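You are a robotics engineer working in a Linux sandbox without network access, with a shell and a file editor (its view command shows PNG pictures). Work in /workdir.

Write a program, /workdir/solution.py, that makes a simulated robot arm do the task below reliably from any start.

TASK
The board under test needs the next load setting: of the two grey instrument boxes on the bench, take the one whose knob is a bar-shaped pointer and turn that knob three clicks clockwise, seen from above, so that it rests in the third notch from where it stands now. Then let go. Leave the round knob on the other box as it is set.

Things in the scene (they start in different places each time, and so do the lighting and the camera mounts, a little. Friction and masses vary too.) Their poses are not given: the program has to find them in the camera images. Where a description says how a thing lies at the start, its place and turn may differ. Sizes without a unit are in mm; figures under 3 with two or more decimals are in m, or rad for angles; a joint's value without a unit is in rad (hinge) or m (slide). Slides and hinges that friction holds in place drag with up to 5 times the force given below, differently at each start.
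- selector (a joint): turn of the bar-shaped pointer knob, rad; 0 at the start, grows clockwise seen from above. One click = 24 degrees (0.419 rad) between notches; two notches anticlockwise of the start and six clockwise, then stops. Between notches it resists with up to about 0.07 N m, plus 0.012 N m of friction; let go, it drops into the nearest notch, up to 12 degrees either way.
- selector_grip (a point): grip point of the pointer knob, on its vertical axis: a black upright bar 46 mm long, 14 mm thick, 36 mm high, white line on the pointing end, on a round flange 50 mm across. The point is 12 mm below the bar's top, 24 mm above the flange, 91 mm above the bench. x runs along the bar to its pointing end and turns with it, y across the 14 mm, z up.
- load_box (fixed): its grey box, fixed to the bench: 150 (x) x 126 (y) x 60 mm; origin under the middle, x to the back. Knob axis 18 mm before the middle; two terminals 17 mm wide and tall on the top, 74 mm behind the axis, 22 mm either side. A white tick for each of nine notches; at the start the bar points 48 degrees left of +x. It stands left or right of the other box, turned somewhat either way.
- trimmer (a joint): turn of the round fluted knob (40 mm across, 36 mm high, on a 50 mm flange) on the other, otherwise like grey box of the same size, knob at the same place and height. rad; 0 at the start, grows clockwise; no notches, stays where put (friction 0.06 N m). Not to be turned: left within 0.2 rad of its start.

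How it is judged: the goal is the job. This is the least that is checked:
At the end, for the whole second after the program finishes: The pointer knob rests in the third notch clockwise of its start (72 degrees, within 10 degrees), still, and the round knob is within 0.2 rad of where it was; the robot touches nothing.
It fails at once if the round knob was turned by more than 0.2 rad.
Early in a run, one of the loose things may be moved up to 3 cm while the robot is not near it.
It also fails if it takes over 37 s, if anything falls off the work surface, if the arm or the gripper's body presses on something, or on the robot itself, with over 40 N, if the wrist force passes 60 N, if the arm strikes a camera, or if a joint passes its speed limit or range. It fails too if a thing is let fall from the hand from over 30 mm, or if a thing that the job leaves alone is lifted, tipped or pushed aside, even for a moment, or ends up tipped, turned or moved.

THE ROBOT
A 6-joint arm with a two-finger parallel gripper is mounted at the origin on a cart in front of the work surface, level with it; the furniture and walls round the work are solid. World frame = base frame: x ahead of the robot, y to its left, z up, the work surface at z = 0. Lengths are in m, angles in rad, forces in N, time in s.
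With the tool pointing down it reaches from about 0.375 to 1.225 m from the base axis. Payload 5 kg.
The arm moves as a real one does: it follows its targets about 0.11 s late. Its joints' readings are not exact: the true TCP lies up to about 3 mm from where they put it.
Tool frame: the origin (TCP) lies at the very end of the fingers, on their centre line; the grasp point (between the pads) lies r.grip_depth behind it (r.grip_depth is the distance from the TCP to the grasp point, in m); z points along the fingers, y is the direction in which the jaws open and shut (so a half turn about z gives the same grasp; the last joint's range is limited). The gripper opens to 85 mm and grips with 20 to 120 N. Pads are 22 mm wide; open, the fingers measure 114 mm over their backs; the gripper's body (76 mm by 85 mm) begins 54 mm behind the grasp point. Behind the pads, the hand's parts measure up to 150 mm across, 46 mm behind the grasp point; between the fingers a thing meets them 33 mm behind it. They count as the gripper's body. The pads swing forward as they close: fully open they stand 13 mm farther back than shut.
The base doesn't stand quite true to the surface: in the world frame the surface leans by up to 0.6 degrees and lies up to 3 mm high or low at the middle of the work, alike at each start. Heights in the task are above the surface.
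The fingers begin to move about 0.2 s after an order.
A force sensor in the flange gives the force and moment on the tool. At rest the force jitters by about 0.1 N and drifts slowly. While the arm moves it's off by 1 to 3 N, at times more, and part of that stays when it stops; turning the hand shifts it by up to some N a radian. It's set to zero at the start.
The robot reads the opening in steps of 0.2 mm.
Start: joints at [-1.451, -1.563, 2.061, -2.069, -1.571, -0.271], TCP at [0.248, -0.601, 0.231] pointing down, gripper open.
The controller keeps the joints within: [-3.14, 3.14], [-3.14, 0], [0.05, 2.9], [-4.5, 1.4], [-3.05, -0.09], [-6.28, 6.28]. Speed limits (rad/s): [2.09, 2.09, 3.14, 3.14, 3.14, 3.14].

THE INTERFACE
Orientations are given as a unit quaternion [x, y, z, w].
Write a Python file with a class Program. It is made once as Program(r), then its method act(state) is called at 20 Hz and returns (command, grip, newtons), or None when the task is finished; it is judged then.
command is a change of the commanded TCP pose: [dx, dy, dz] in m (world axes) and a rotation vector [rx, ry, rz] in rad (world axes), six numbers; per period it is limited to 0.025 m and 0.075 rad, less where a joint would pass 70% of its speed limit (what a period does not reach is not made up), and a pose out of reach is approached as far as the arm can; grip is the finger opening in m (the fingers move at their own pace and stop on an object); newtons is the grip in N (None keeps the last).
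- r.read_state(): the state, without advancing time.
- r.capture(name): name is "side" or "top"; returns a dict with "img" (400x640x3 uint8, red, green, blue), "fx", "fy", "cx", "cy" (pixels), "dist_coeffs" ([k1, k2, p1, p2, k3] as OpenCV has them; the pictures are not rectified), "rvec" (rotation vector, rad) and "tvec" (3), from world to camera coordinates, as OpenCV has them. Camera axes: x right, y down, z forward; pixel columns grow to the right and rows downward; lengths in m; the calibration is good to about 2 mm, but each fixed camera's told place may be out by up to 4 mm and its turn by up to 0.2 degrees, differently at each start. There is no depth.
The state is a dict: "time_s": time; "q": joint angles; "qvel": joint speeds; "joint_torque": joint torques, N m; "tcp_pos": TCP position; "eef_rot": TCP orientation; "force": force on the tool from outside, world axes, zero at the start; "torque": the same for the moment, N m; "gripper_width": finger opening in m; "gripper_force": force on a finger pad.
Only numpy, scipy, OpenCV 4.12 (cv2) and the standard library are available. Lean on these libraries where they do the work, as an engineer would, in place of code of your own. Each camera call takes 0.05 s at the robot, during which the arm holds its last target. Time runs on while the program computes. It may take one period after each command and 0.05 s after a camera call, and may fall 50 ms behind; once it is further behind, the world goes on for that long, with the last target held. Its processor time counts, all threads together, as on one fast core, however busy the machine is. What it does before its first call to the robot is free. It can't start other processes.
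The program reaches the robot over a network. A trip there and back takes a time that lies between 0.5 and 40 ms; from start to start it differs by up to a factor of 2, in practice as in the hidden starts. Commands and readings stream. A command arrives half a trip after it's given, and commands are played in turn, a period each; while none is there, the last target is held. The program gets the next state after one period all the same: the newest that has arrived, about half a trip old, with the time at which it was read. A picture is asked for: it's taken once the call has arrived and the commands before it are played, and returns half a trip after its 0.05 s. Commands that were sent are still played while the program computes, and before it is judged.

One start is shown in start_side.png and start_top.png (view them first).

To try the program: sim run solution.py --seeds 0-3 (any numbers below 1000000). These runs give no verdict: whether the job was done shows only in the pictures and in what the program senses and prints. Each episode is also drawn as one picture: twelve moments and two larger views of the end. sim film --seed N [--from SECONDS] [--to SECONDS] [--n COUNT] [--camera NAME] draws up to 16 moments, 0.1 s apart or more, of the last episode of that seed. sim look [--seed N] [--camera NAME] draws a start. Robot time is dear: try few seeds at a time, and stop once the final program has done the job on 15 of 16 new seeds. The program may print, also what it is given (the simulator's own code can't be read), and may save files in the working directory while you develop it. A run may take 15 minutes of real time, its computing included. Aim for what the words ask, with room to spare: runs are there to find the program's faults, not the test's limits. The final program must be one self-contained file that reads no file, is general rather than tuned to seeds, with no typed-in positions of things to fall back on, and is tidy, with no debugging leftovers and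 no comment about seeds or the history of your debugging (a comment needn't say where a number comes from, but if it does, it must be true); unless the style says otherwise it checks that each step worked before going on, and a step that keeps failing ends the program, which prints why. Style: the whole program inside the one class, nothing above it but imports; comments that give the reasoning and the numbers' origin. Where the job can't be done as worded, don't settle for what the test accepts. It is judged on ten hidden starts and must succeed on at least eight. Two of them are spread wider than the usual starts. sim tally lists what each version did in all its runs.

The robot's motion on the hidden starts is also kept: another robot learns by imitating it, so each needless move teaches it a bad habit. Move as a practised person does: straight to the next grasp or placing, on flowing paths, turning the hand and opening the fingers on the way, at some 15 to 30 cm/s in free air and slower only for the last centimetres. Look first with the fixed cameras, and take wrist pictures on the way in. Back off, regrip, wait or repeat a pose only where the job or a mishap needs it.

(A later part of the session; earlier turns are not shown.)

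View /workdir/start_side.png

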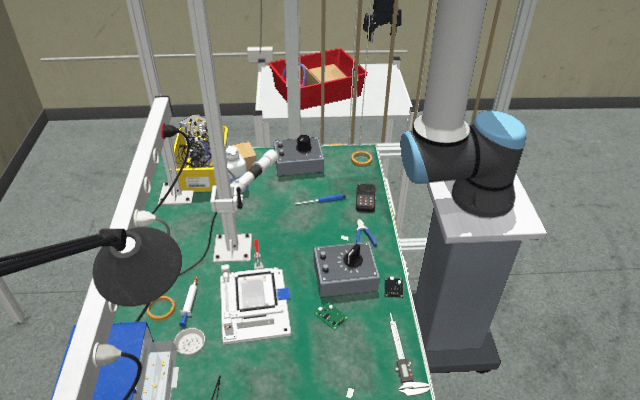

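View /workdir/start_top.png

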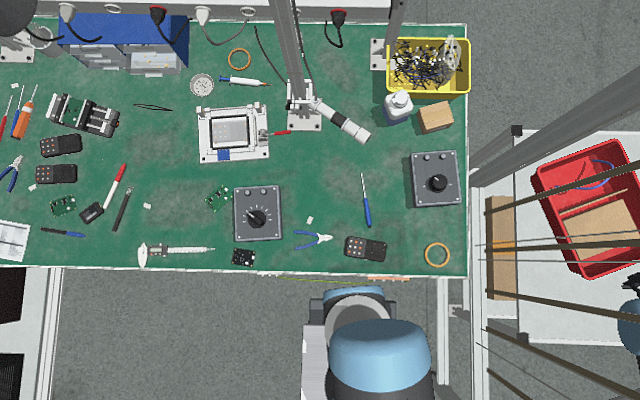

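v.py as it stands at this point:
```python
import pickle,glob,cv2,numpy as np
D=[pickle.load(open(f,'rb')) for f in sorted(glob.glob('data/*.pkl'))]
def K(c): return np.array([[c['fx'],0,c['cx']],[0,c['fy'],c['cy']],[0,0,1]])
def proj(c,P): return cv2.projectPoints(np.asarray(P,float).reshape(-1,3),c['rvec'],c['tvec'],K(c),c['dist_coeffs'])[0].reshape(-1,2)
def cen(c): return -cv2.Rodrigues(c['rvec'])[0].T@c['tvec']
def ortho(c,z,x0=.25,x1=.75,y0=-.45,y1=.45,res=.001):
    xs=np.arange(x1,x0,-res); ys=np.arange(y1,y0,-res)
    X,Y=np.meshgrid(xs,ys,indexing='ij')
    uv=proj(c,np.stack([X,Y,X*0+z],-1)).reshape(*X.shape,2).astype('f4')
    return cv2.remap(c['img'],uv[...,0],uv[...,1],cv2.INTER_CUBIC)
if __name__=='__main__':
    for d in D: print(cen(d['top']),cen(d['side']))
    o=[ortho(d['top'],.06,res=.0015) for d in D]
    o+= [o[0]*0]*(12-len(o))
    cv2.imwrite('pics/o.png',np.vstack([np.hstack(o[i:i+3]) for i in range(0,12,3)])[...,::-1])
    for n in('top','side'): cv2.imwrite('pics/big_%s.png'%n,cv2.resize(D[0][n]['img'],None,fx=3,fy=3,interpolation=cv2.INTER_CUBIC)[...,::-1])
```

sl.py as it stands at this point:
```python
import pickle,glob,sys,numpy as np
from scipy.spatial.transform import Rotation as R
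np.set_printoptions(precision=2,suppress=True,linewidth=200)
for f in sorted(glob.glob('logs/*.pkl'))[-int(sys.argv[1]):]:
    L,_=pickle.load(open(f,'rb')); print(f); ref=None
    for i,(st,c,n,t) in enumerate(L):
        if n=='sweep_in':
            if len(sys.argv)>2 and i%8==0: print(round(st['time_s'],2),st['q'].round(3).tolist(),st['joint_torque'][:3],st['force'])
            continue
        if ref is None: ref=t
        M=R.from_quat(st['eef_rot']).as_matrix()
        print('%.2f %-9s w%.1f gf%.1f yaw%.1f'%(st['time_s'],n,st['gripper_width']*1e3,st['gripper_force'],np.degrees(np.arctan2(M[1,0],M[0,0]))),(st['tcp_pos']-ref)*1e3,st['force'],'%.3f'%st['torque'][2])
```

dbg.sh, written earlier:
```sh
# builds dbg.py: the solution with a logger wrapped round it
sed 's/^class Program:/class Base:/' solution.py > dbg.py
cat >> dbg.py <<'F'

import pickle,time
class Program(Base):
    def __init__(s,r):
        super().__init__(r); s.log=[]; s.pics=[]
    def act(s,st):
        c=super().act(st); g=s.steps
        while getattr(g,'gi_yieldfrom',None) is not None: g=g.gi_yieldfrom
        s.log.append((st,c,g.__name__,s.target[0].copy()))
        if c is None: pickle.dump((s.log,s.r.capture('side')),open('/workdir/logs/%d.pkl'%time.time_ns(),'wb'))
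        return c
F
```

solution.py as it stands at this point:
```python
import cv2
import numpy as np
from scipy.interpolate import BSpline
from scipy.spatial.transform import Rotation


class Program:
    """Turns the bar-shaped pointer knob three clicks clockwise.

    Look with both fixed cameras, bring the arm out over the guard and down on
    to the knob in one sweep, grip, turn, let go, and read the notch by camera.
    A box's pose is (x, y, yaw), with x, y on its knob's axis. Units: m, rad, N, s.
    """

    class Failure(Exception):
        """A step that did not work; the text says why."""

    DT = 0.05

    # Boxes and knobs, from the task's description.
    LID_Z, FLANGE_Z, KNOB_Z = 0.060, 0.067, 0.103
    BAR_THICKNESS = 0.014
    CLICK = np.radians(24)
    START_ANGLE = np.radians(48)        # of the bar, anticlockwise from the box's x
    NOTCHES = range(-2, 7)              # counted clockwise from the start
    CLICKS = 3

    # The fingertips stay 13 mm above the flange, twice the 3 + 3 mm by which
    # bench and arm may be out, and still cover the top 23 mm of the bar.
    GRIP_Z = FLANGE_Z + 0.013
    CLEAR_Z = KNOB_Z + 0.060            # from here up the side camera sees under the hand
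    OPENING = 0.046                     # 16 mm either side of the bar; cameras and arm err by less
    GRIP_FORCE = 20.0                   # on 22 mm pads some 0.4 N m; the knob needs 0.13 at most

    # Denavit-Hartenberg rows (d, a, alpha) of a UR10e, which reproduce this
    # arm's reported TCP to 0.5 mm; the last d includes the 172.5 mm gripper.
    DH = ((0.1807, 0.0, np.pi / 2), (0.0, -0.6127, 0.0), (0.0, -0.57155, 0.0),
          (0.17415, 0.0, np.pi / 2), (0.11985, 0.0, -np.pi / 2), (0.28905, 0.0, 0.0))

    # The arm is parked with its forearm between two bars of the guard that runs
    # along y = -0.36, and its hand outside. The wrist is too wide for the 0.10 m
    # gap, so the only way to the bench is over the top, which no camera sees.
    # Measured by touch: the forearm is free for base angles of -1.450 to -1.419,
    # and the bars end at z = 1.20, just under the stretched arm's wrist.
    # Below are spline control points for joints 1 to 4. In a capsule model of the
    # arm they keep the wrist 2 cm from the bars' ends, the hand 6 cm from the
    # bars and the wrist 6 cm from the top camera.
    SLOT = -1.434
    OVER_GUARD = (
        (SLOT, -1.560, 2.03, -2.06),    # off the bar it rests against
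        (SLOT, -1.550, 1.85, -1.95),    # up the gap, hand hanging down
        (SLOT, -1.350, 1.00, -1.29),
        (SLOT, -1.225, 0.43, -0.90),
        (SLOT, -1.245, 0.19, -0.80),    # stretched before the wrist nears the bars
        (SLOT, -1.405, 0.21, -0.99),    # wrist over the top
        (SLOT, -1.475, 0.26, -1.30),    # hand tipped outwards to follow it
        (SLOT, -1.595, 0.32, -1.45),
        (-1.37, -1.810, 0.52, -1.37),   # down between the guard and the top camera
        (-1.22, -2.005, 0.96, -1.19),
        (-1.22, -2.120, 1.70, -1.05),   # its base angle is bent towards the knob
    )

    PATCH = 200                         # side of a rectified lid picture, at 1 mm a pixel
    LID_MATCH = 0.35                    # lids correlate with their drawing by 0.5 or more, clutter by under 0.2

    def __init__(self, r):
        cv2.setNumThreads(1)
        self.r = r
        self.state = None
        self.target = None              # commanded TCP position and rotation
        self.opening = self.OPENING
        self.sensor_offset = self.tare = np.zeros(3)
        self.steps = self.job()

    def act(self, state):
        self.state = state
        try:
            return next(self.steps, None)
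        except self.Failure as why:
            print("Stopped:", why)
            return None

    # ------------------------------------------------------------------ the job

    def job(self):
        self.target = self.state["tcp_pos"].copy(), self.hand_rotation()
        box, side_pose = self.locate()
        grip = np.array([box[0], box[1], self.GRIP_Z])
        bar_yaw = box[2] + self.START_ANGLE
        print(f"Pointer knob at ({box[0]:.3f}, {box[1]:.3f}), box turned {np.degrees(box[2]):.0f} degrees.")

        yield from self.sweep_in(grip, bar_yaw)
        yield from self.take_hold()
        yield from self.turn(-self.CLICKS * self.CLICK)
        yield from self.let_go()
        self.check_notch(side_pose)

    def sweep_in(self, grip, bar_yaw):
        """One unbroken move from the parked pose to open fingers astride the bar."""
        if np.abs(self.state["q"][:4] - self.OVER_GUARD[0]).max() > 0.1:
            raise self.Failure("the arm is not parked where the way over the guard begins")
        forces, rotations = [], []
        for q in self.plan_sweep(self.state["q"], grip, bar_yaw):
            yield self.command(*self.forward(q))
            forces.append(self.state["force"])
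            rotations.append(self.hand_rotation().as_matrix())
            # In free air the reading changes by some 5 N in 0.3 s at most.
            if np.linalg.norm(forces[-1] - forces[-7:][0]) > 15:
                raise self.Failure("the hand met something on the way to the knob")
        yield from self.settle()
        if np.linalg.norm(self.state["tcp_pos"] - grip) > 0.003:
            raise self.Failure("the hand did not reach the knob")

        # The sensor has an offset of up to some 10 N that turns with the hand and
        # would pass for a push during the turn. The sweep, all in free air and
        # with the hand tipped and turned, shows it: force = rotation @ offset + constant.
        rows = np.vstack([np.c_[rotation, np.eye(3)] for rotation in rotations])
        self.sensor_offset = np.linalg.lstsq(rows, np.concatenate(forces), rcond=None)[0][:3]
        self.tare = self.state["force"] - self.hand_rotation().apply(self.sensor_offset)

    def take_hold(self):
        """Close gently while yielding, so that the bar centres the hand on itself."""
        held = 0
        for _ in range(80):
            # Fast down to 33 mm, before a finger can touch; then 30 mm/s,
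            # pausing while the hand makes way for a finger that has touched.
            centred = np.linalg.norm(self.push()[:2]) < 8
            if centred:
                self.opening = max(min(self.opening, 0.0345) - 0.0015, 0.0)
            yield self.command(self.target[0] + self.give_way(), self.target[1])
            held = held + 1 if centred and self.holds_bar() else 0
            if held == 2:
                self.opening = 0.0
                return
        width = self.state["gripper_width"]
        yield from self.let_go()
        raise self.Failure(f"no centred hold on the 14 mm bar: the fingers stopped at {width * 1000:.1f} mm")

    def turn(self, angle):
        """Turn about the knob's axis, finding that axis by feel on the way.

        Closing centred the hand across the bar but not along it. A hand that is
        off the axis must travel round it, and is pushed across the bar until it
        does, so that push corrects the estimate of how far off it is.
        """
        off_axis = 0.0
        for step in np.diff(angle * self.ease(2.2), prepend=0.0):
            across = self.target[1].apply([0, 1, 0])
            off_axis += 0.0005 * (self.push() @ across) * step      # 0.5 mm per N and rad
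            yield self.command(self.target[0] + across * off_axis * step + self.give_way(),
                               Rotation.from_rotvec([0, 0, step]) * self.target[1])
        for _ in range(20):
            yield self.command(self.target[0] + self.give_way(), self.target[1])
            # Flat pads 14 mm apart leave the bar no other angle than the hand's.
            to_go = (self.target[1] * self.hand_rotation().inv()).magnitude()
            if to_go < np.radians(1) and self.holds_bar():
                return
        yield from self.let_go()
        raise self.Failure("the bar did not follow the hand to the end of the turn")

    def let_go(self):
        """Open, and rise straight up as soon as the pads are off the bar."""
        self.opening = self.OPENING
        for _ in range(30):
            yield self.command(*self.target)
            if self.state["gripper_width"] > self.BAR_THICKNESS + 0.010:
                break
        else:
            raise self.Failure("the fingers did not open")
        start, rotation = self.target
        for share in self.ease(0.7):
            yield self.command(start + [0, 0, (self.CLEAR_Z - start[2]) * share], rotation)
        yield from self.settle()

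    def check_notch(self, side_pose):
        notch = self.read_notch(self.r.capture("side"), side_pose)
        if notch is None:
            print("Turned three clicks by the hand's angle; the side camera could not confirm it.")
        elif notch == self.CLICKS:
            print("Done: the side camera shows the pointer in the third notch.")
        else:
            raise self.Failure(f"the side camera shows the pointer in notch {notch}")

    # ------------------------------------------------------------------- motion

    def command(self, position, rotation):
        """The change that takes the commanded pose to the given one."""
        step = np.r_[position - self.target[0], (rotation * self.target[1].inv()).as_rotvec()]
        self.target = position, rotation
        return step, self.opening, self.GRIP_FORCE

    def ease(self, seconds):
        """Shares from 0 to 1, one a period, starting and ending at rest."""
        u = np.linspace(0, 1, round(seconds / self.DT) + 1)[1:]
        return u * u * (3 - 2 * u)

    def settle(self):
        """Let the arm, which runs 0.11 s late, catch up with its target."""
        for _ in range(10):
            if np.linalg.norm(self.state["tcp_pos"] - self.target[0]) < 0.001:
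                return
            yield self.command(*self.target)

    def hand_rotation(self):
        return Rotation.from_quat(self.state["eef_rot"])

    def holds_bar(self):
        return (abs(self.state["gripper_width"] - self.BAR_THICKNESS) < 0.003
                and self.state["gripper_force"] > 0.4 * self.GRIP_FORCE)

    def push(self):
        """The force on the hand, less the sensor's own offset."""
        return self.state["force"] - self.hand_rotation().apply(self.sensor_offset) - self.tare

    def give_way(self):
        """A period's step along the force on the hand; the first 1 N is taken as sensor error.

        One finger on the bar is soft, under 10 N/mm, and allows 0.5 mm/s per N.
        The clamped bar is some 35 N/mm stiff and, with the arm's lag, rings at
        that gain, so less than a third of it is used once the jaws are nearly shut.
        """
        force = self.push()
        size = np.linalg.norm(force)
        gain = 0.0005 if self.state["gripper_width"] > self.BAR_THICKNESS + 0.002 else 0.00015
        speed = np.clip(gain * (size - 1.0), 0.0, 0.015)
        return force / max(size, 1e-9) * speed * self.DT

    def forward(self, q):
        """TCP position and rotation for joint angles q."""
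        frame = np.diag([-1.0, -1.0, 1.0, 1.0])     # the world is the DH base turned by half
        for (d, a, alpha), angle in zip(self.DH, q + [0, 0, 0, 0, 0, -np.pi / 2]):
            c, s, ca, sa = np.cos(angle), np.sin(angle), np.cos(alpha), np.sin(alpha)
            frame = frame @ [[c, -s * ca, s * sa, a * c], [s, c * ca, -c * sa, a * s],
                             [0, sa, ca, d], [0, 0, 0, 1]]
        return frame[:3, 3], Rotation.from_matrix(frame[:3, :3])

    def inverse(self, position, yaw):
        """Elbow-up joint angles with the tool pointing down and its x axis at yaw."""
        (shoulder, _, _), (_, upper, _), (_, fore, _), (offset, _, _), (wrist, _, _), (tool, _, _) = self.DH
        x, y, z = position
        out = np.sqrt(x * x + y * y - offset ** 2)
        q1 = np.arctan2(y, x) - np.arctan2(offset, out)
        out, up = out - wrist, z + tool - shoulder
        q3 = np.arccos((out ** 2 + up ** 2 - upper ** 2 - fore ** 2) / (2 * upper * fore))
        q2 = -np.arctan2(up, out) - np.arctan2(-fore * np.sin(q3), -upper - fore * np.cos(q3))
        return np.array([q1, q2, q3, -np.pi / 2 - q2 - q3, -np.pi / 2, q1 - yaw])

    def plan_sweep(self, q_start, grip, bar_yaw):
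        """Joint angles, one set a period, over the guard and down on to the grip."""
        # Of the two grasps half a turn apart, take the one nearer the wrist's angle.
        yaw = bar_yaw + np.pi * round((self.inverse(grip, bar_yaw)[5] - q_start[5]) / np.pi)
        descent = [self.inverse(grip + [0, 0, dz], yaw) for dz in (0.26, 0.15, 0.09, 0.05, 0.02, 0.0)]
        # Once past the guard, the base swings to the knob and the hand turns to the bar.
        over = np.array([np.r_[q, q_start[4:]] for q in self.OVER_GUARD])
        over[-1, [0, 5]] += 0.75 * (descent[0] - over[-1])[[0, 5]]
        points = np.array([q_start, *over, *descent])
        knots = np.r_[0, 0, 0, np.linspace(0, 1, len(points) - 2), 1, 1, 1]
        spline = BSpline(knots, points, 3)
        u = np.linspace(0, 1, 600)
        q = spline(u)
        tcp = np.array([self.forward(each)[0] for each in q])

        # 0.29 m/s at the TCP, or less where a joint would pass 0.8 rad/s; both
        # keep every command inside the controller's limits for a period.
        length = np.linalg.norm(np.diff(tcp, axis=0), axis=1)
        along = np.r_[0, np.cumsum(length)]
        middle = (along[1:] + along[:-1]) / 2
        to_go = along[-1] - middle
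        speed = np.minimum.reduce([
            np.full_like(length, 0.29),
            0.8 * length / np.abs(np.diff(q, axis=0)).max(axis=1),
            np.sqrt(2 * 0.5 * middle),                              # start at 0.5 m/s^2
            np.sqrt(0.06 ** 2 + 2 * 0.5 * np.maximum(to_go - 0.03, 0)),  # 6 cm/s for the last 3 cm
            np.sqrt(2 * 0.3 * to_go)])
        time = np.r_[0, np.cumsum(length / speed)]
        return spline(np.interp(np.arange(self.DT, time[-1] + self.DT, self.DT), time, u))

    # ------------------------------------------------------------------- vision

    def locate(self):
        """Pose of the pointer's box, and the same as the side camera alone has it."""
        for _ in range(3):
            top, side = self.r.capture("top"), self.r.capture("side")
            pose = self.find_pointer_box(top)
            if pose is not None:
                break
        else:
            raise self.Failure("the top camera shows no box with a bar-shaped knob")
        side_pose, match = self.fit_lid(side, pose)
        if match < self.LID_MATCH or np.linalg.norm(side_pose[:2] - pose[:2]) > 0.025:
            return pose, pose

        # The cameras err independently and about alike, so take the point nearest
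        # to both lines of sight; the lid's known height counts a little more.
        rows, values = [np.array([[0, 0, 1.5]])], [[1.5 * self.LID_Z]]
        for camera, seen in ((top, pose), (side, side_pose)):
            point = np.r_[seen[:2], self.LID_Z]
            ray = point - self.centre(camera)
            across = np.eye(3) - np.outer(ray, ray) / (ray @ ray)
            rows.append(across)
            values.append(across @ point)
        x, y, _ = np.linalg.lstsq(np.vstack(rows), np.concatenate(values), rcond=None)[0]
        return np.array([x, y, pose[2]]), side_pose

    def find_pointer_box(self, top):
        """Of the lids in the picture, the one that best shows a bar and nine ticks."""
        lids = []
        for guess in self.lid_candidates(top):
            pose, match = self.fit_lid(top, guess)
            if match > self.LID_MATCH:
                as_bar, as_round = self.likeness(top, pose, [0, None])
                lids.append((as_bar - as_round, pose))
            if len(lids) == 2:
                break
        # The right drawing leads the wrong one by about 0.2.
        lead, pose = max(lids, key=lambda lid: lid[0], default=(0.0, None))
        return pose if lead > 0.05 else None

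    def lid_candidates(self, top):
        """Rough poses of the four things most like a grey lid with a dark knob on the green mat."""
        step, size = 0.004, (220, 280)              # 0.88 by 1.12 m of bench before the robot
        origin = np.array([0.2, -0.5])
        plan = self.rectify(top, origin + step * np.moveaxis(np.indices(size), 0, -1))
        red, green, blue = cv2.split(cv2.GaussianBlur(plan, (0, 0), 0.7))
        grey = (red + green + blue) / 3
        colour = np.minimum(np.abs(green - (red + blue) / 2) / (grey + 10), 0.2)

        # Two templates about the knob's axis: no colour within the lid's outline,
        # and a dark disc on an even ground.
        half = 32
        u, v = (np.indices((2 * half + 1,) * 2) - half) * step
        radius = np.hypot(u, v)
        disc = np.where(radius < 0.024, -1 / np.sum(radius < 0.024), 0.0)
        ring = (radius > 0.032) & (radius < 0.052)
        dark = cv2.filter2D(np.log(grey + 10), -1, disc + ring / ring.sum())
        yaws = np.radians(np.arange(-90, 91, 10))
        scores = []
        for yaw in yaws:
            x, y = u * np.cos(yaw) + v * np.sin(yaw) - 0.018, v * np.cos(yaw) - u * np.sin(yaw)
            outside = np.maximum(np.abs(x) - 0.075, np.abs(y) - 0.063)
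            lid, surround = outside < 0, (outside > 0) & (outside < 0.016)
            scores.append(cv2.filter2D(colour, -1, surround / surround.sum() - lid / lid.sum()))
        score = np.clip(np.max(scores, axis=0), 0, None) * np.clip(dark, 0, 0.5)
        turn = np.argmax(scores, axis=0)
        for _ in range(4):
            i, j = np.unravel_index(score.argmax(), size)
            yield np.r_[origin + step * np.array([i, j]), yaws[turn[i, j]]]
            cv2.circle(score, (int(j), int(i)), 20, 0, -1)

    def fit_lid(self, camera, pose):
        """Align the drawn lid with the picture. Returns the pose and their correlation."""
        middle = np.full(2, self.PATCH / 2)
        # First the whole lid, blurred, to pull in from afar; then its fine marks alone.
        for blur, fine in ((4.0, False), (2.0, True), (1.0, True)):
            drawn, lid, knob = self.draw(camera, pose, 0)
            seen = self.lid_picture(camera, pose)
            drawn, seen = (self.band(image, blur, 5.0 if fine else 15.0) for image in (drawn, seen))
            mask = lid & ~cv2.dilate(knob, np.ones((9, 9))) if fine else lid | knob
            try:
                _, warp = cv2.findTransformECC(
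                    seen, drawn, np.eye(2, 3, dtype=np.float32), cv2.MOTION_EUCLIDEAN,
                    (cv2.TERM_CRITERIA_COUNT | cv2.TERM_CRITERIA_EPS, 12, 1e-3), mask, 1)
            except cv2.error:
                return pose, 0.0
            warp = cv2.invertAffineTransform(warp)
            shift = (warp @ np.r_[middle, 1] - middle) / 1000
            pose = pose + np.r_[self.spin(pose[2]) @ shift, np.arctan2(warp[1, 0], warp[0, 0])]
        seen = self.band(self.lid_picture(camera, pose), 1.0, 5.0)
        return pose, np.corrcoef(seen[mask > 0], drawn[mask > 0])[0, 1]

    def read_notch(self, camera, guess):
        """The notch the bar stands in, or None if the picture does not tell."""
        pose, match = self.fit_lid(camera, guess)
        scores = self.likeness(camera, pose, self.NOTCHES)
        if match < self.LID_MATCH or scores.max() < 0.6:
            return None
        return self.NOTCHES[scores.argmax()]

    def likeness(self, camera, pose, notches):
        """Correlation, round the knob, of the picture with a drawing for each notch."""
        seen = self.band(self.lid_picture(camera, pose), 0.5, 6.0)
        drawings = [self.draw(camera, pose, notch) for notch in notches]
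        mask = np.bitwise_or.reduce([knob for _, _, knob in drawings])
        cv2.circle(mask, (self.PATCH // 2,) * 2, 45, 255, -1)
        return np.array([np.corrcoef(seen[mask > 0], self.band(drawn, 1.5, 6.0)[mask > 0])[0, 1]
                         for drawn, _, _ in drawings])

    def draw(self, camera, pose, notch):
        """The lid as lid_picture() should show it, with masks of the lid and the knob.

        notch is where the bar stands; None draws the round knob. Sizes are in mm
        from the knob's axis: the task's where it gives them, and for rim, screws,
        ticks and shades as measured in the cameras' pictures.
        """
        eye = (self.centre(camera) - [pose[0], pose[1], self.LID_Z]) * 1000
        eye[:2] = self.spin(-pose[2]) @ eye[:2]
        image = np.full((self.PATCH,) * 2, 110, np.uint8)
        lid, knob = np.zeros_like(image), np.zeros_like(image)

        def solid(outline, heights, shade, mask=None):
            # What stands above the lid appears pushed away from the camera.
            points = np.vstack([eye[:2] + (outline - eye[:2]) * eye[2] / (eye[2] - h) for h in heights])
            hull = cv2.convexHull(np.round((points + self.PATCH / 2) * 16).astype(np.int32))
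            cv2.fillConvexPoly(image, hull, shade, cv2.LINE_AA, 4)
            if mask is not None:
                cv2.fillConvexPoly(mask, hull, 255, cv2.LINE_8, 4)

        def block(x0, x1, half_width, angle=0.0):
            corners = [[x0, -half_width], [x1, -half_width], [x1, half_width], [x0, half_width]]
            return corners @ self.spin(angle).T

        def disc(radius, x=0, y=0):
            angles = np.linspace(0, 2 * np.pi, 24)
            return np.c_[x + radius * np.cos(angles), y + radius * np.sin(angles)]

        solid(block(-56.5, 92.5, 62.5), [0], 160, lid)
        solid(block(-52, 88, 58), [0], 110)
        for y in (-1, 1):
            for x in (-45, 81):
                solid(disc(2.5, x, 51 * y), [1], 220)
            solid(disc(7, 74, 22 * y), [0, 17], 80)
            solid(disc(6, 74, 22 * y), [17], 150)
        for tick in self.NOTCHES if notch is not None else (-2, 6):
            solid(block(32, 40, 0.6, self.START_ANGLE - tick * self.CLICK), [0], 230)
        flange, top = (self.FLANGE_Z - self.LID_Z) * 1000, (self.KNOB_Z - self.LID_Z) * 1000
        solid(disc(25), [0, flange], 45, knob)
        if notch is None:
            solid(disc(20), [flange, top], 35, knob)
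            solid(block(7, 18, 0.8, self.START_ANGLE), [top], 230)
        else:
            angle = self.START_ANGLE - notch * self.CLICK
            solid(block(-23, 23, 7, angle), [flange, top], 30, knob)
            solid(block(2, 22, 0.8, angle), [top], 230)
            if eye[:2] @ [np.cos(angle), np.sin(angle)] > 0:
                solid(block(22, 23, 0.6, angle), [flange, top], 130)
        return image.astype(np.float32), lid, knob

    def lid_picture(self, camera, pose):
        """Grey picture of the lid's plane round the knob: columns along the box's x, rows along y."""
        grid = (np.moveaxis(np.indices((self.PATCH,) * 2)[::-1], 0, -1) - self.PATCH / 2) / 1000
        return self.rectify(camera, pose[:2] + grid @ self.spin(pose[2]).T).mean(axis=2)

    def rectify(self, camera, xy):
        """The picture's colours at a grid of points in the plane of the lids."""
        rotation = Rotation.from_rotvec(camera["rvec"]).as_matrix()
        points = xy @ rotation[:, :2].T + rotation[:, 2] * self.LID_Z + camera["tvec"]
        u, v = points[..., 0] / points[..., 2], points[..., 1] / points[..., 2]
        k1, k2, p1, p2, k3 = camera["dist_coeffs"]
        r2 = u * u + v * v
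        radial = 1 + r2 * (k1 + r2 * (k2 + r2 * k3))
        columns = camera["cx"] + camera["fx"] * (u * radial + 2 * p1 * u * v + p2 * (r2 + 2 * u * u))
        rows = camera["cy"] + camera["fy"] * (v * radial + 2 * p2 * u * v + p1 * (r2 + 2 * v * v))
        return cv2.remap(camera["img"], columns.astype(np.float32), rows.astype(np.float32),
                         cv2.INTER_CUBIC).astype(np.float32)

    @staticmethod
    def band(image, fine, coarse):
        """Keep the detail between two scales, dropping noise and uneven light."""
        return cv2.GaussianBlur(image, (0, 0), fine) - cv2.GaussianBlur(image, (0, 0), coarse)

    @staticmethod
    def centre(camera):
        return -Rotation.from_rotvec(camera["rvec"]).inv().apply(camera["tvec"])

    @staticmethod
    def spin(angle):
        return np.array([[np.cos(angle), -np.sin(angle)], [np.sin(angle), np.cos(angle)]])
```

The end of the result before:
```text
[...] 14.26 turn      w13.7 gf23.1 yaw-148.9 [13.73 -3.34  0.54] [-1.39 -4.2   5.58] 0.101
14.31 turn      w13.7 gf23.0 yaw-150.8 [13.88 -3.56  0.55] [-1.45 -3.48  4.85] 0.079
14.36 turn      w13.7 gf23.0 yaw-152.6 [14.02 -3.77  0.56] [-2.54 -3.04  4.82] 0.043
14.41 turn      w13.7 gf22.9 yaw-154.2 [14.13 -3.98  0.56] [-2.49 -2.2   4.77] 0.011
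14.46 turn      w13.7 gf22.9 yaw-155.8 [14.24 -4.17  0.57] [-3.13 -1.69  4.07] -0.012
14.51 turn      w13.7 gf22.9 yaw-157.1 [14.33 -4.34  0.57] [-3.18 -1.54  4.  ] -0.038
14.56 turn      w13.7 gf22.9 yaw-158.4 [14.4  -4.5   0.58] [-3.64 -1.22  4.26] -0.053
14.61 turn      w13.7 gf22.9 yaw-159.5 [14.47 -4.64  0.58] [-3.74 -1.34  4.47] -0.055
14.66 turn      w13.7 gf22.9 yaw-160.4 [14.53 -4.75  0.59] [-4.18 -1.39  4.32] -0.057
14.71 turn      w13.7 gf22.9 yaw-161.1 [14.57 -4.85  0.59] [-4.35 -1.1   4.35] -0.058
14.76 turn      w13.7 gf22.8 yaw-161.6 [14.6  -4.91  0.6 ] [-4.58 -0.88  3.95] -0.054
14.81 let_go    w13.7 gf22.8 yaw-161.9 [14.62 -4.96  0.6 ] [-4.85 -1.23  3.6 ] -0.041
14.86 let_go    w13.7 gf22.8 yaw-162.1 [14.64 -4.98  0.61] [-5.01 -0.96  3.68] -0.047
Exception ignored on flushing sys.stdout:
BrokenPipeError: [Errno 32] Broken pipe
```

```bash
cd /workdir; cat > te.py <<'E'
from v import *; import sys
from solution import Program
np.set_printoptions(precision=2,suppress=True,linewidth=200)
p=Program(None); ims=[]
for f in sorted(glob.glob('logs/*.pkl'))[-int(sys.argv[1]):]:
    L,c=pickle.load(open(f,'rb'))
    st=[l[0] for l in L if l[2]=='take_hold'][-1]
    from scipy.spatial.transform import Rotation as R
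    M=R.from_quat(st['eef_rot']).as_matrix(); yaw=(np.arctan2(M[1,0],M[0,0])-p.START_ANGLE+np.pi/2)%np.pi-np.pi/2
    g=np.r_[st['tcp_pos'][:2],yaw]; q,m=p.fit_lid(c,g)
    print((q-g)*[1e3,1e3,57],round(m,2),p.likeness(c,q,p.NOTCHES))
    u,v=proj(c,[*g[:2],.09])[0].astype(int)
    crop=cv2.resize(c['img'][v-40:v+40,u-40:u+40],(400,400),interpolation=cv2.INTER_CUBIC)[...,::-1]
    ims.append(np.hstack([crop,cv2.cvtColor(np.vstack([p.lid_picture(c,q),p.draw(c,q,3)[0]]).astype('u1'),cv2.COLOR_GRAY2BGR)]))
while len(ims)%3: ims.append(ims[0]*0)
cv2.imwrite('pics/p.png',np.vstack([np.hstack(ims[i:i+3]) for i in range(0,len(ims),3)]))
E
python te.py 3
```

View /workdir/pics/p.png

```text
[-2.74  6.14  0.17] 0.59 [0.35 0.37 0.37 0.42 0.42 0.71 0.43 0.4  0.36]
[ -0.87 -12.47  -3.04] 0.56 [0.2  0.21 0.74 0.22 0.18 0.13 0.16 0.2  0.25]
[ -0.73 -12.4   -2.96] 0.47 [0.41 0.28 0.25 0.3  0.33 0.51 0.44 0.45 0.34]
```

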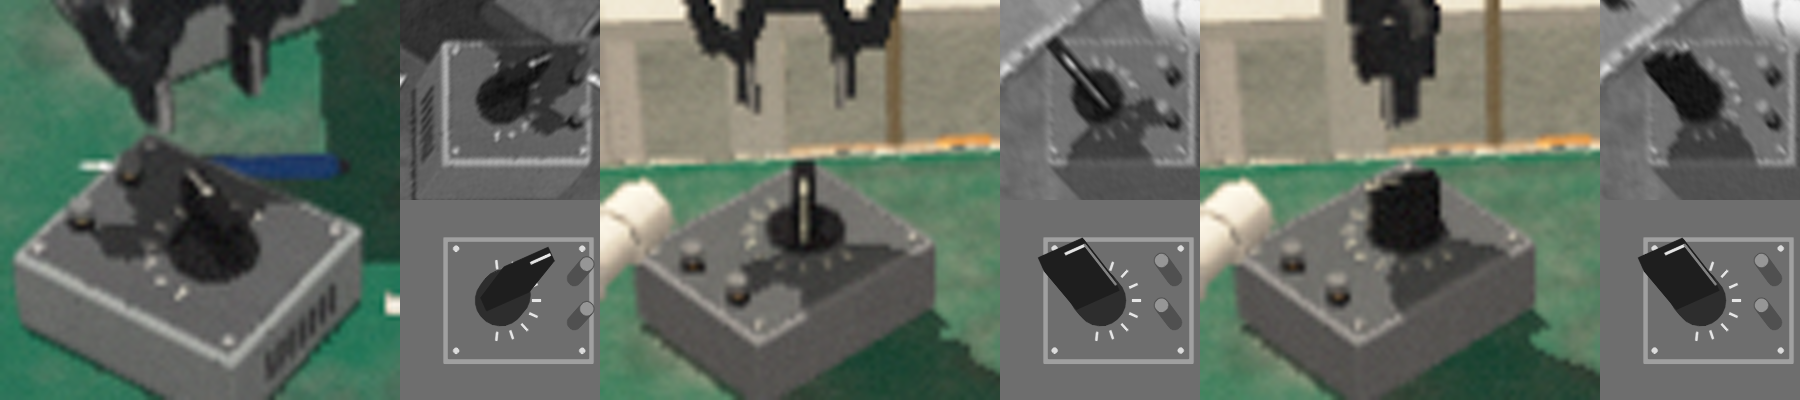

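```bash
cd /workdir; sed -i 's/if eye\[:2\] @ \[np.cos(angle), np.sin(angle)\] > 0:/if eye[:2] @ [np.cos(angle), np.sin(angle)] > 0.4 * np.linalg.norm(eye[:2]):   # that end is in view/' solution.py; cat > tz.py <<'E'
from v import *
from solution import Program
np.set_printoptions(precision=2,suppress=True,linewidth=200)
from scipy.spatial.transform import Rotation as R
p=Program(None); G=[p.find_pointer_box(d['top']) for d in D]; I=[(d['side'],g,0) for d,g in zip(D,G)]
for f,n in zip(sorted(glob.glob('logs/*.pkl')),(3,0,3)):
    L,c=pickle.load(open(f,'rb')); st=[l[0] for l in L if l[2]=='take_hold'][-1]
    M=R.from_quat(st['eef_rot']).as_matrix(); I.append((c,np.r_[st['tcp_pos'][:2],(np.arctan2(M[1,0],M[0,0])-p.START_ANGLE+np.pi/2)%np.pi-np.pi/2],n))
for z in (.060,.061,.062,.063,.064,.065):
    p.LID_Z=z; S=[];Ld=[];dy=[]
    for c,g,n in I:
        q,m=p.fit_lid(c,g); s=p.likeness(c,q,p.NOTCHES); S.append(s[n+2]); Ld.append(s[n+2]-np.delete(s,n+2).max()); dy.append(q[1]-g[1])
    print(z,np.mean(S).round(3),np.min(S).round(2),np.array(Ld),np.mean(dy[:12]).round(4))
E
python tz.py
```

```text
0.06 0.716 0.49 [0.35 0.47 0.14 0.31 0.29 0.19 0.36 0.32 0.42 0.32 0.36 0.36 0.28 0.49 0.04] 0.0023
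0.061 0.747 0.53 [0.39 0.49 0.17 0.32 0.29 0.24 0.39 0.35 0.45 0.35 0.39 0.38 0.31 0.51 0.07] 0.0034
0.062 0.754 0.54 [0.4  0.5  0.17 0.31 0.25 0.21 0.41 0.35 0.45 0.35 0.4  0.37 0.32 0.52 0.06] 0.0044
0.063 0.736 0.52 [0.39 0.51 0.13 0.27 0.16 0.15 0.41 0.32 0.42 0.33 0.38 0.33 0.31 0.52 0.03] 0.0054
0.064 0.695 0.48 [ 0.35  0.51  0.05  0.21  0.05  0.08  0.39  0.26  0.37  0.28  0.33  0.26  0.29  0.52 -0.01] 0.0065
0.065 0.641 0.44 [ 0.3   0.5  -0.06  0.13 -0.07  0.01  0.36  0.19  0.3   0.21  0.25  0.19  0.25  0.51 -0.04] 0.0075
```

```bash
cd /workdir; python - <<'E'
s=open('solution.py').read()
def rep(a,b):
    global s
    assert a in s,a
    s=s.replace(a,b)
rep('''    LID_Z, FLANGE_Z, KNOB_Z = 0.060, 0.067, 0.103
''','''    LID_Z = 0.0615                      # 60 mm box; its markings fit the pictures best 1.5 mm higher
    FLANGE_Z, KNOB_Z = 0.067, 0.103
''')
rep('''        if match < self.LID_MATCH or scores.max() < 0.6:
''','''        second, best = np.sort(scores)[-2:]
        # The true notch scores about 0.75, or 0.5 with the bar seen broadside.
        if match < self.LID_MATCH or best < 0.45 or best - second < 0.03:
''')
rep('''            if eye[:2] @ [np.cos(angle), np.sin(angle)] > 0.4 * np.linalg.norm(eye[:2]):   # that end is in view
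''','''            # The white line runs on down the pointing end, seen if that faces the camera.
            if eye[:2] @ [np.cos(angle), np.sin(angle)] > 0.4 * np.linalg.norm(eye[:2]):
''')
rep("lids correlate with their drawing by 0.5 or more, clutter by under 0.2","lids correlate with their drawing by about 0.6, clutter by about 0.1")
open('solution.py','w').write(s)
E
sim run solution.py --seeds 100-103
```

```text
seed 100: ran (17.18 s, 0.28 s of it while the program computed)
  peaks (forces smoothed over 0.04 s; joint_speed as a share of its limit): {'wrist_N': 31.83, 'joint_speed': 0.27}
  printed:
    Pointer knob at (0.543, 0.117), box turned -37 degrees.
    Done: the side camera shows the pointer in the third notch.
seed 101: ran (16.4 s, 0.24 s of it while the program computed)
  peaks (forces smoothed over 0.04 s; joint_speed as a share of its limit): {'wrist_N': 42.92, 'joint_speed': 0.27}
  printed:
    Pointer knob at (0.548, -0.202), box turned -2 degrees.
    Done: the side camera shows the pointer in the third notch.
seed 102: ran (16.94 s, 0.28 s of it while the program computed)
  peaks (forces smoothed over 0.04 s; joint_speed as a share of its limit): {'wrist_N': 37.12, 'joint_speed': 0.27}
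  printed:
    Pointer knob at (0.492, 0.105), box turned -8 degrees.
    Done: the side camera shows the pointer in the third notch.
seed 103: ran (16.92 s, 0.31 s of it while the program computed)
  peaks (forces smoothed over 0.04 s; joint_speed as a share of its limit): {'wrist_N': 32.21, 'joint_speed': 0.27}
  printed:
    Pointer knob at (0.465, -0.100), box turned 4 degrees.
    Turned three clicks by the hand's angle; the side camera could not confirm it.
seed 100 drawn, picture: /workdir/pics/film_23_100.png
seed 101 drawn, picture: /workdir/pics/film_23_101.png
seed 102 drawn, picture: /workdir/pics/film_23_102.png
seed 103 drawn, picture: /workdir/pics/film_23_103.png
4 run
```

```bash
cd /workdir; sh dbg.sh; sim run dbg.py --seeds 101 | head -3;  sim run dbg.py --seeds 103 | head -5; python sl.py 2 | grep -v -e let_go -e settle | awk '$2!="turn"||NR%3==0'; python te.py 2
```

View /workdir/pics/p.png

```text
seed 101: ran (16.76 s, 0.55 s of it while the program computed)
  peaks (forces smoothed over 0.04 s; joint_speed as a share of its limit): {'wrist_N': 42.91, 'joint_speed': 0.27}
  printed:
seed 103: ran (16.97 s, 0.31 s of it while the program computed)
  peaks (forces smoothed over 0.04 s; joint_speed as a share of its limit): {'wrist_N': 32.21, 'joint_speed': 0.27}
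  printed:
    Pointer knob at (0.465, -0.100), box turned 4 degrees.
    Turned three clicks by the hand's angle; the side camera could not confirm it.
logs/1799216958512208755.pkl
10.86 take_hold w46.0 gf0.0 yaw45.8 [-0.42 -0.21  0.51] [-1.76 -8.68 -0.06] -0.329
10.91 take_hold w46.0 gf0.0 yaw45.8 [-0.41 -0.21  0.22] [-1.88 -8.34  0.16] -0.320
10.96 take_hold w46.0 gf0.0 yaw45.8 [-0.37 -0.24  0.15] [-1.88 -8.46  0.5 ] -0.331
11.01 take_hold w46.0 gf0.0 yaw45.8 [-0.35 -0.25  0.15] [-1.5  -8.48  0.34] -0.324
11.06 take_hold w46.0 gf0.0 yaw45.8 [-0.33 -0.26  0.16] [-1.5  -8.32  0.33] -0.335
11.11 take_hold w40.2 gf0.0 yaw45.8 [-0.32 -0.27  0.17] [-1.56 -8.46 -0.04] -0.336
11.16 take_hold w32.9 gf0.0 yaw45.8 [-0.32 -0.27  0.17] [-1.61 -8.5   0.14] -0.337
11.21 take_hold w30.0 gf0.0 yaw45.8 [-0.32 -0.26  0.17] [-1.8  -8.3   0.17] -0.324
11.26 take_hold w28.6 gf0.0 yaw45.8 [-0.32 -0.26  0.17] [-1.68 -8.42  0.38] -0.327
11.31 take_hold w27.1 gf0.0 yaw45.8 [-0.32 -0.27  0.18] [-1.68 -8.62  0.09] -0.332
11.36 take_hold w25.5 gf0.0 yaw45.8 [-0.32 -0.27  0.18] [-1.74 -8.45  0.  ] -0.325
11.41 take_hold w24.0 gf0.0 yaw45.8 [-0.32 -0.27  0.18] [-1.54 -8.32  0.07] -0.332
11.46 take_hold w22.6 gf0.0 yaw45.8 [-0.32 -0.27  0.18] [-1.7  -8.45  0.36] -0.329
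11.51 take_hold w21.1 gf0.0 yaw45.8 [-0.32 -0.27  0.18] [-1.54 -8.34  0.24] -0.339
11.56 take_hold w19.5 gf0.3 yaw45.8 [-0.32 -0.27  0.18] [-2.11 -8.09  0.66] -0.343
11.61 take_hold w18.2 gf4.6 yaw45.8 [-0.54 -0.06  0.08] [-8.97 -2.62  8.72] -0.331
11.66 take_hold w16.8 gf9.4 yaw45.8 [-0.81  0.22  0.02] [-16.68   3.22  18.1 ] -0.312
11.71 take_hold w15.3 gf13.5 yaw45.8 [-1.15  0.56  0.01] [-23.48   7.43  27.22] -0.316
11.76 take_hold w13.9 gf14.4 yaw45.8 [-1.6   0.98  0.1 ] [-24.7    9.24  25.11] -0.314
11.81 take_hold w13.7 gf20.8 yaw45.8 [-1.8   1.16  0.27] [-14.26   2.49   8.  ] -0.321
11.86 take_hold w13.7 gf19.7 yaw45.8 [-1.91  1.24  0.35] [-8.27 -1.22 -1.72] -0.316
11.91 take_hold w13.7 gf19.5 yaw45.8 [-1.98  1.29  0.4 ] [-4.43 -3.19 -7.1 ] -0.324
11.96 take_hold w13.7 gf19.5 yaw45.8 [-2.02  1.32  0.41] [-3.03 -4.23 -8.89] -0.315
12.11 turn      w13.7 gf20.0 yaw45.7 [-2.02  1.33  0.37] [-3.85 -3.98 -6.01] -0.320
12.26 turn      w13.7 gf20.4 yaw44.7 [-2.01  1.34  0.34] [-4.91 -4.09 -3.06] -0.306
12.41 turn      w13.7 gf20.5 yaw42.1 [-2.04  1.39  0.32] [-5.76 -3.43 -2.53] -0.259
12.56 turn      w13.7 gf20.6 yaw38.0 [-2.09  1.46  0.31] [-6.25 -3.69 -2.12] -0.236
12.71 turn      w13.7 gf20.6 yaw32.7 [-2.17  1.54  0.31] [-6.95 -3.94 -1.25] -0.309
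12.86 turn      w13.7 gf20.5 yaw26.4 [-2.25  1.66  0.31] [-6.46 -3.85 -1.6 ] -0.358
13.01 turn      w13.7 gf20.5 yaw19.6 [-2.33  1.79  0.3 ] [-5.42 -3.79 -2.24] -0.237
13.16 turn      w13.7 gf20.4 yaw12.3 [-2.38  1.95  0.3 ] [-4.99 -4.45 -3.14] -0.203
13.31 turn      w13.7 gf20.4 yaw5.0 [-2.42  2.12  0.3 ] [-5.61 -4.21 -2.89] -0.302
13.46 turn      w13.7 gf20.4 yaw-2.2 [-2.44  2.28  0.29] [-5.19 -5.04 -2.61] -0.240
13.61 turn      w13.7 gf20.5 yaw-8.9 [-2.43  2.43  0.28] [-5.57 -4.91 -2.75] -0.135
13.76 turn      w13.7 gf20.5 yaw-14.8 [-2.41  2.55  0.27] [-5.62 -4.16 -2.55] -0.211
13.91 turn      w13.7 gf20.6 yaw-19.8 [-2.39  2.64  0.27] [-5.86 -3.94 -1.46] -0.257
14.06 turn      w13.7 gf20.7 yaw-23.5 [-2.37  2.71  0.26] [-5.69 -3.68 -2.27] -0.229
14.21 turn      w13.7 gf20.7 yaw-25.6 [-2.36  2.75  0.25] [-5.21 -3.04 -1.33] -0.180
15.36 job       w46.0 gf0.0 yaw-26.2 [-1.86  2.51 82.67] [-2.93 -2.38  0.3 ] -0.179
logs/1799217012814906960.pkl
10.57 take_hold w46.0 gf0.0 yaw52.0 [-0.41 -0.21  0.38] [-4.    3.74 -0.31] 0.074
10.62 take_hold w46.0 gf0.0 yaw52.0 [-0.39 -0.22  0.18] [-4.16  3.54 -0.11] 0.070
10.67 take_hold w46.0 gf0.0 yaw52.0 [-0.36 -0.24  0.14] [-4.26  3.37 -0.04] 0.078
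10.72 take_hold w46.0 gf0.0 yaw52.0 [-0.34 -0.25  0.14] [-4.09  3.61 -0.07] 0.078
10.77 take_hold w46.0 gf0.0 yaw52.0 [-0.33 -0.26  0.15] [-4.05  3.3   0.01] 0.077
10.82 take_hold w40.2 gf0.0 yaw52.0 [-0.32 -0.26  0.16] [-3.94  3.46 -0.22] 0.085
10.87 take_hold w32.9 gf0.0 yaw52.0 [-0.32 -0.26  0.16] [-4.23  3.52  0.06] 0.071
10.92 take_hold w30.0 gf0.0 yaw52.0 [-0.32 -0.26  0.16] [-4.12  3.22  0.05] 0.081
10.97 take_hold w28.6 gf0.0 yaw52.0 [-0.32 -0.26  0.16] [-4.21  3.27  0.07] 0.077
11.02 take_hold w27.1 gf0.0 yaw52.0 [-0.32 -0.26  0.16] [-4.15  3.47 -0.06] 0.068
11.07 take_hold w25.5 gf0.0 yaw52.0 [-0.32 -0.26  0.16] [-4.13  3.34  0.05] 0.070
11.12 take_hold w24.0 gf0.0 yaw52.0 [-0.32 -0.26  0.16] [-4.26  3.45 -0.11] 0.078
11.17 take_hold w22.6 gf1.0 yaw52.0 [-0.21 -0.34  0.24] [-2.08  2.55 -1.46] 0.079
11.22 take_hold w21.1 gf4.8 yaw52.0 [ 0.08 -0.54  0.42] [ 4.01 -1.67 -8.54] 0.111
11.27 take_hold w19.7 gf8.3 yaw52.0 [ 0.37 -0.77  0.57] [ 10.42  -5.64 -14.96] 0.148
11.32 take_hold w18.2 gf11.0 yaw52.0 [ 0.74 -1.05  0.66] [ 15.02  -8.33 -18.5 ] 0.170
11.37 take_hold w16.8 gf12.2 yaw52.0 [ 1.23 -1.41  0.66] [ 16.57  -9.74 -17.17] 0.174
11.42 take_hold w15.3 gf12.1 yaw52.0 [ 1.84 -1.85  0.58] [ 16.06  -9.76 -12.07] 0.185
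11.47 take_hold w15.1 gf7.2 yaw52.0 [ 2.27 -2.14  0.31] [ 7.34 -5.24  3.2 ] 0.139
11.52 take_hold w15.1 gf4.3 yaw52.0 [ 2.54 -2.32  0.09] [ 2.12 -1.98  6.94] 0.116
11.57 take_hold w15.1 gf4.1 yaw52.0 [ 2.58 -2.32 -0.14] [ 1.82 -1.56  6.81] 0.114
11.62 take_hold w15.1 gf3.9 yaw52.0 [ 2.6  -2.33 -0.23] [ 1.49 -1.36  6.52] 0.115
11.67 take_hold w15.1 gf3.8 yaw52.0 [ 2.61 -2.34 -0.24] [ 1.55 -1.24  6.12] 0.102
11.72 take_hold w15.1 gf3.7 yaw52.0 [ 2.62 -2.35 -0.23] [ 1.23 -1.22  5.86] 0.108
11.77 take_hold w15.1 gf3.7 yaw52.0 [ 2.62 -2.36 -0.22] [ 1.13 -1.45  5.62] 0.115
11.82 take_hold w13.9 gf12.6 yaw52.0 [ 2.85 -2.55 -0.05] [ 6.12 -4.98 -1.35] 0.127
11.87 take_hold w13.7 gf23.0 yaw52.0 [ 2.87 -2.59 -0.04] [ 5.45 -4.19  0.36] 0.136
11.92 take_hold w13.7 gf23.1 yaw52.0 [ 2.89 -2.61 -0.05] [ 4.74 -3.81  1.25] 0.118
11.97 take_hold w13.7 gf23.3 yaw52.0 [ 2.92 -2.64 -0.05] [ 3.71 -3.24  2.48] 0.126
12.02 take_hold w13.7 gf23.4 yaw52.0 [ 2.95 -2.65 -0.06] [ 2.87 -2.73  3.98] 0.118
12.07 take_hold w13.7 gf23.5 yaw52.0 [ 2.96 -2.67 -0.07] [ 1.9  -2.33  4.7 ] 0.109
12.12 take_hold w13.7 gf23.5 yaw52.0 [ 2.98 -2.68 -0.07] [ 1.47 -1.74  5.01] 0.115
12.17 take_hold w13.7 gf23.5 yaw52.0 [ 2.99 -2.7  -0.06] [ 1.1  -1.34  5.19] 0.111
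12.22 turn      w13.7 gf23.5 yaw52.0 [ 3.   -2.7  -0.06] [ 1.03 -0.91  5.22] 0.095
12.37 turn      w13.7 gf23.3 yaw51.8 [ 3.02 -2.73 -0.04] [ 1.2  -0.75  3.87] 0.120
12.52 turn      w13.7 gf22.9 yaw50.2 [ 3.09 -2.79 -0.01] [ 2.75 -0.84  0.59] 0.157
12.67 turn      w13.7 gf22.7 yaw47.0 [ 3.24 -2.91  0.02] [ 4.64 -2.32 -1.07] 0.201
12.82 turn      w13.7 gf22.6 yaw42.5 [ 3.46 -3.11  0.02] [ 5.77 -3.62 -2.81] 0.190
12.97 turn      w13.7 gf22.6 yaw36.8 [ 3.75 -3.41  0.02] [ 5.71 -4.01 -2.18] 0.084
13.12 turn      w13.7 gf22.7 yaw30.4 [ 4.06 -3.79  0.01] [ 4.93 -5.41 -0.65] 0.059
13.27 turn      w13.7 gf22.9 yaw23.4 [ 4.35 -4.24  0.  ] [ 4.28 -4.86  0.67] 0.166
13.42 turn      w13.7 gf23.0 yaw16.1 [ 4.6  -4.77  0.  ] [ 3.14 -4.18  1.01] 0.097
13.57 turn      w13.7 gf23.1 yaw8.8 [ 4.77 -5.34 -0.01] [ 1.87 -4.42  2.75] -0.003
13.72 turn      w13.7 gf23.1 yaw1.7 [ 4.87 -5.9   0.  ] [ 2.82 -2.71  3.46] 0.083
13.87 turn      w13.7 gf23.2 yaw-4.7 [ 4.89 -6.44  0.01] [ 2.75 -1.    2.84] 0.114
14.02 turn      w13.7 gf23.1 yaw-10.4 [ 4.86 -6.91  0.01] [2.19 0.11 3.05] -0.017
14.17 turn      w13.7 gf23.0 yaw-15.0 [ 4.8  -7.28  0.02] [3.26 0.55 2.54] -0.061
14.32 turn      w13.7 gf23.0 yaw-18.2 [ 4.75 -7.53  0.04] [3.2  1.71 2.99] -0.043
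15.57 job       w46.0 gf0.0 yaw-20.0 [ 4.44 -7.5  82.61] [-0.91  2.65  0.04] -0.011
[ 2.62 -5.24 -0.34] 0.54 [0.22 0.26 0.34 0.31 0.36 0.58 0.56 0.2  0.21]
[-4.43  0.85 -0.37] 0.57 [0.28 0.29 0.34 0.35 0.38 0.59 0.55 0.33 0.33]
```

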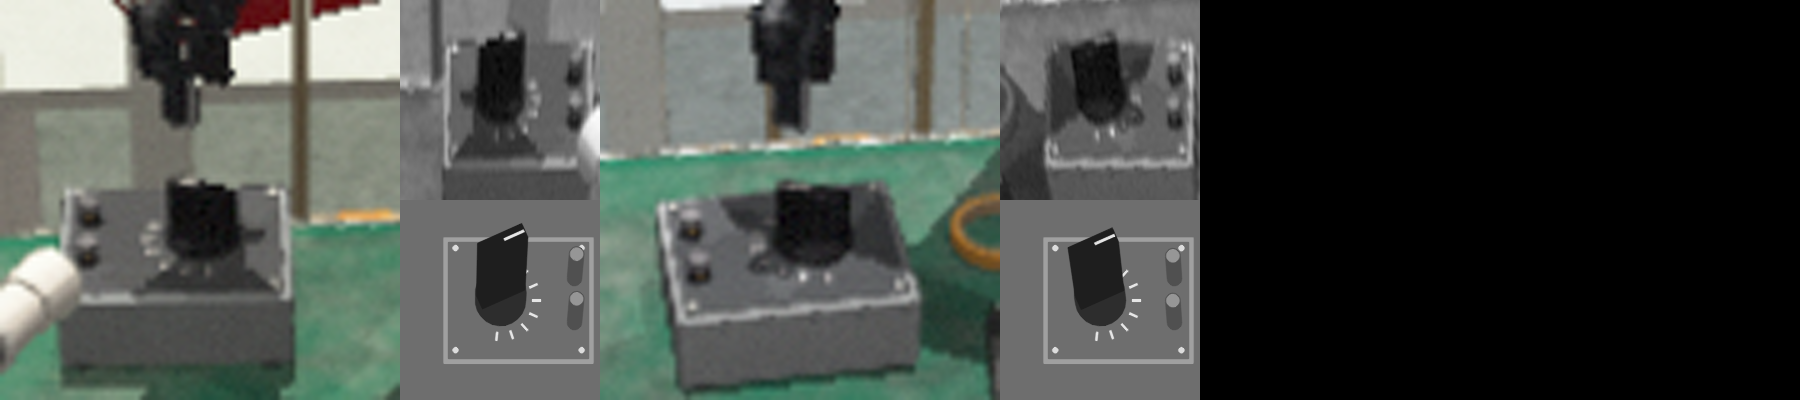

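```bash
cd /workdir; python - <<'E'
s=open('solution.py').read()
def rep(a,b):
    global s
    assert a in s,a
    s=s.replace(a,b)
a=s.index("        held = 0\n"); b=s.index('        width = self.state["gripper_width"]\n        yield from self.let_go()')
s=s[:a]+'''        for _ in range(80):
            # Fast down to 31 mm, before a finger can touch; then 14 mm/s, which the
            # hand can follow with about 15 N on the finger that touches first.
            self.opening = max(min(self.opening - 0.0007, 0.031), 0.0)
            yield self.command(self.target[0] + self.give_way(), self.target[1])
            if self.holds_bar() and np.linalg.norm(self.push()[:2]) < 8:
                self.opening = 0.0
                return
'''+s[b:]
rep("solid(block(-23, 23, 7, angle), [flange, top], 30, knob)","bar = np.vstack([disc(self.T[0], -23 + self.T[0]), disc(7, 5), disc(self.T[1], 23 - self.T[1])])\n            solid(bar @ self.spin(angle).T, [flange, top - self.T[2]], 30, knob)")
rep("solid(block(2, 22, 0.8, angle), [top], 230)","solid(block(self.T[4], 22, 0.8, angle), [top], self.T[3])")
open('tune.py','w').write(s)
E
cat > tz.py <<'E'
from v import *
from tune import Program
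import itertools
np.set_printoptions(precision=2,suppress=True,linewidth=200)
from scipy.spatial.transform import Rotation as R
p=Program(None); p.T=(6,4,0,230,2); G=[p.find_pointer_box(d['top']) for d in D]; I=[(d['side'],g,0) for d,g in zip(D,G)][:6]
for f,n in zip(sorted(glob.glob('logs/*.pkl')),(3,0,3,3,3)):
    L,c=pickle.load(open(f,'rb')); st=[l[0] for l in L if l[2]=='take_hold'][-1]
    M=R.from_quat(st['eef_rot']).as_matrix(); I.append((c,np.r_[st['tcp_pos'][:2],(np.arctan2(M[1,0],M[0,0])-p.START_ANGLE+np.pi/2)%np.pi-np.pi/2],n))
I=[(c,p.fit_lid(c,g)[0],n) for c,g,n in I]
for T in itertools.product((3,7),(2,5),(0,2),(150,230),(2,)):
    p.T=T; S=[];Ld=[]
    for c,q,n in I:
        s=p.likeness(c,q,p.NOTCHES); S.append(s[n+2]); Ld.append(s[n+2]-np.delete(s,n+2).max())
    print(T,np.mean(S).round(3),np.min(S).round(2),np.array(Ld))
E
python tz.py
```

```text
(3, 2, 0, 150, 2) 0.694 0.63 [0.3  0.37 0.15 0.17 0.13 0.15 0.16 0.38 0.11 0.19 0.13]
(3, 2, 0, 230, 2) 0.724 0.64 [0.39 0.43 0.24 0.24 0.24 0.23 0.26 0.44 0.13 0.25 0.18]
(3, 2, 2, 150, 2) 0.694 0.63 [0.3  0.39 0.18 0.17 0.14 0.16 0.13 0.4  0.14 0.09 0.05]
(3, 2, 2, 230, 2) 0.729 0.64 [0.39 0.45 0.27 0.24 0.25 0.23 0.23 0.46 0.16 0.16 0.11]
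(3, 5, 0, 150, 2) 0.7 0.62 [0.32 0.38 0.15 0.17 0.16 0.16 0.21 0.4  0.1  0.19 0.14]
(3, 5, 0, 230, 2) 0.726 0.62 [0.4  0.43 0.24 0.24 0.26 0.24 0.29 0.45 0.12 0.24 0.19]
(3, 5, 2, 150, 2) 0.698 0.63 [0.3  0.4  0.16 0.16 0.15 0.17 0.18 0.42 0.13 0.07 0.05]
(3, 5, 2, 230, 2) 0.731 0.64 [0.4  0.45 0.25 0.23 0.26 0.24 0.28 0.47 0.15 0.14 0.11]
(7, 2, 0, 150, 2) 0.705 0.63 [0.31 0.42 0.12 0.22 0.13 0.14 0.15 0.43 0.08 0.21 0.16]
(7, 2, 0, 230, 2) 0.733 0.63 [0.39 0.49 0.22 0.28 0.23 0.22 0.25 0.48 0.1  0.26 0.16]
(7, 2, 2, 150, 2) 0.721 0.67 [0.32 0.43 0.17 0.22 0.14 0.19 0.13 0.45 0.14 0.17 0.09]
(7, 2, 2, 230, 2) 0.753 0.66 [0.4  0.5  0.26 0.29 0.25 0.26 0.23 0.5  0.16 0.23 0.14]
(7, 5, 0, 150, 2) 0.711 0.61 [0.33 0.43 0.13 0.22 0.15 0.16 0.21 0.45 0.07 0.21 0.16]
(7, 5, 0, 230, 2) 0.735 0.61 [0.4  0.49 0.22 0.29 0.25 0.23 0.29 0.5  0.09 0.23 0.16]
(7, 5, 2, 150, 2) 0.725 0.67 [0.33 0.44 0.15 0.22 0.15 0.19 0.19 0.46 0.13 0.15 0.09]
(7, 5, 2, 230, 2) 0.755 0.66 [0.41 0.5  0.25 0.28 0.26 0.26 0.28 0.51 0.15 0.22 0.14]
```

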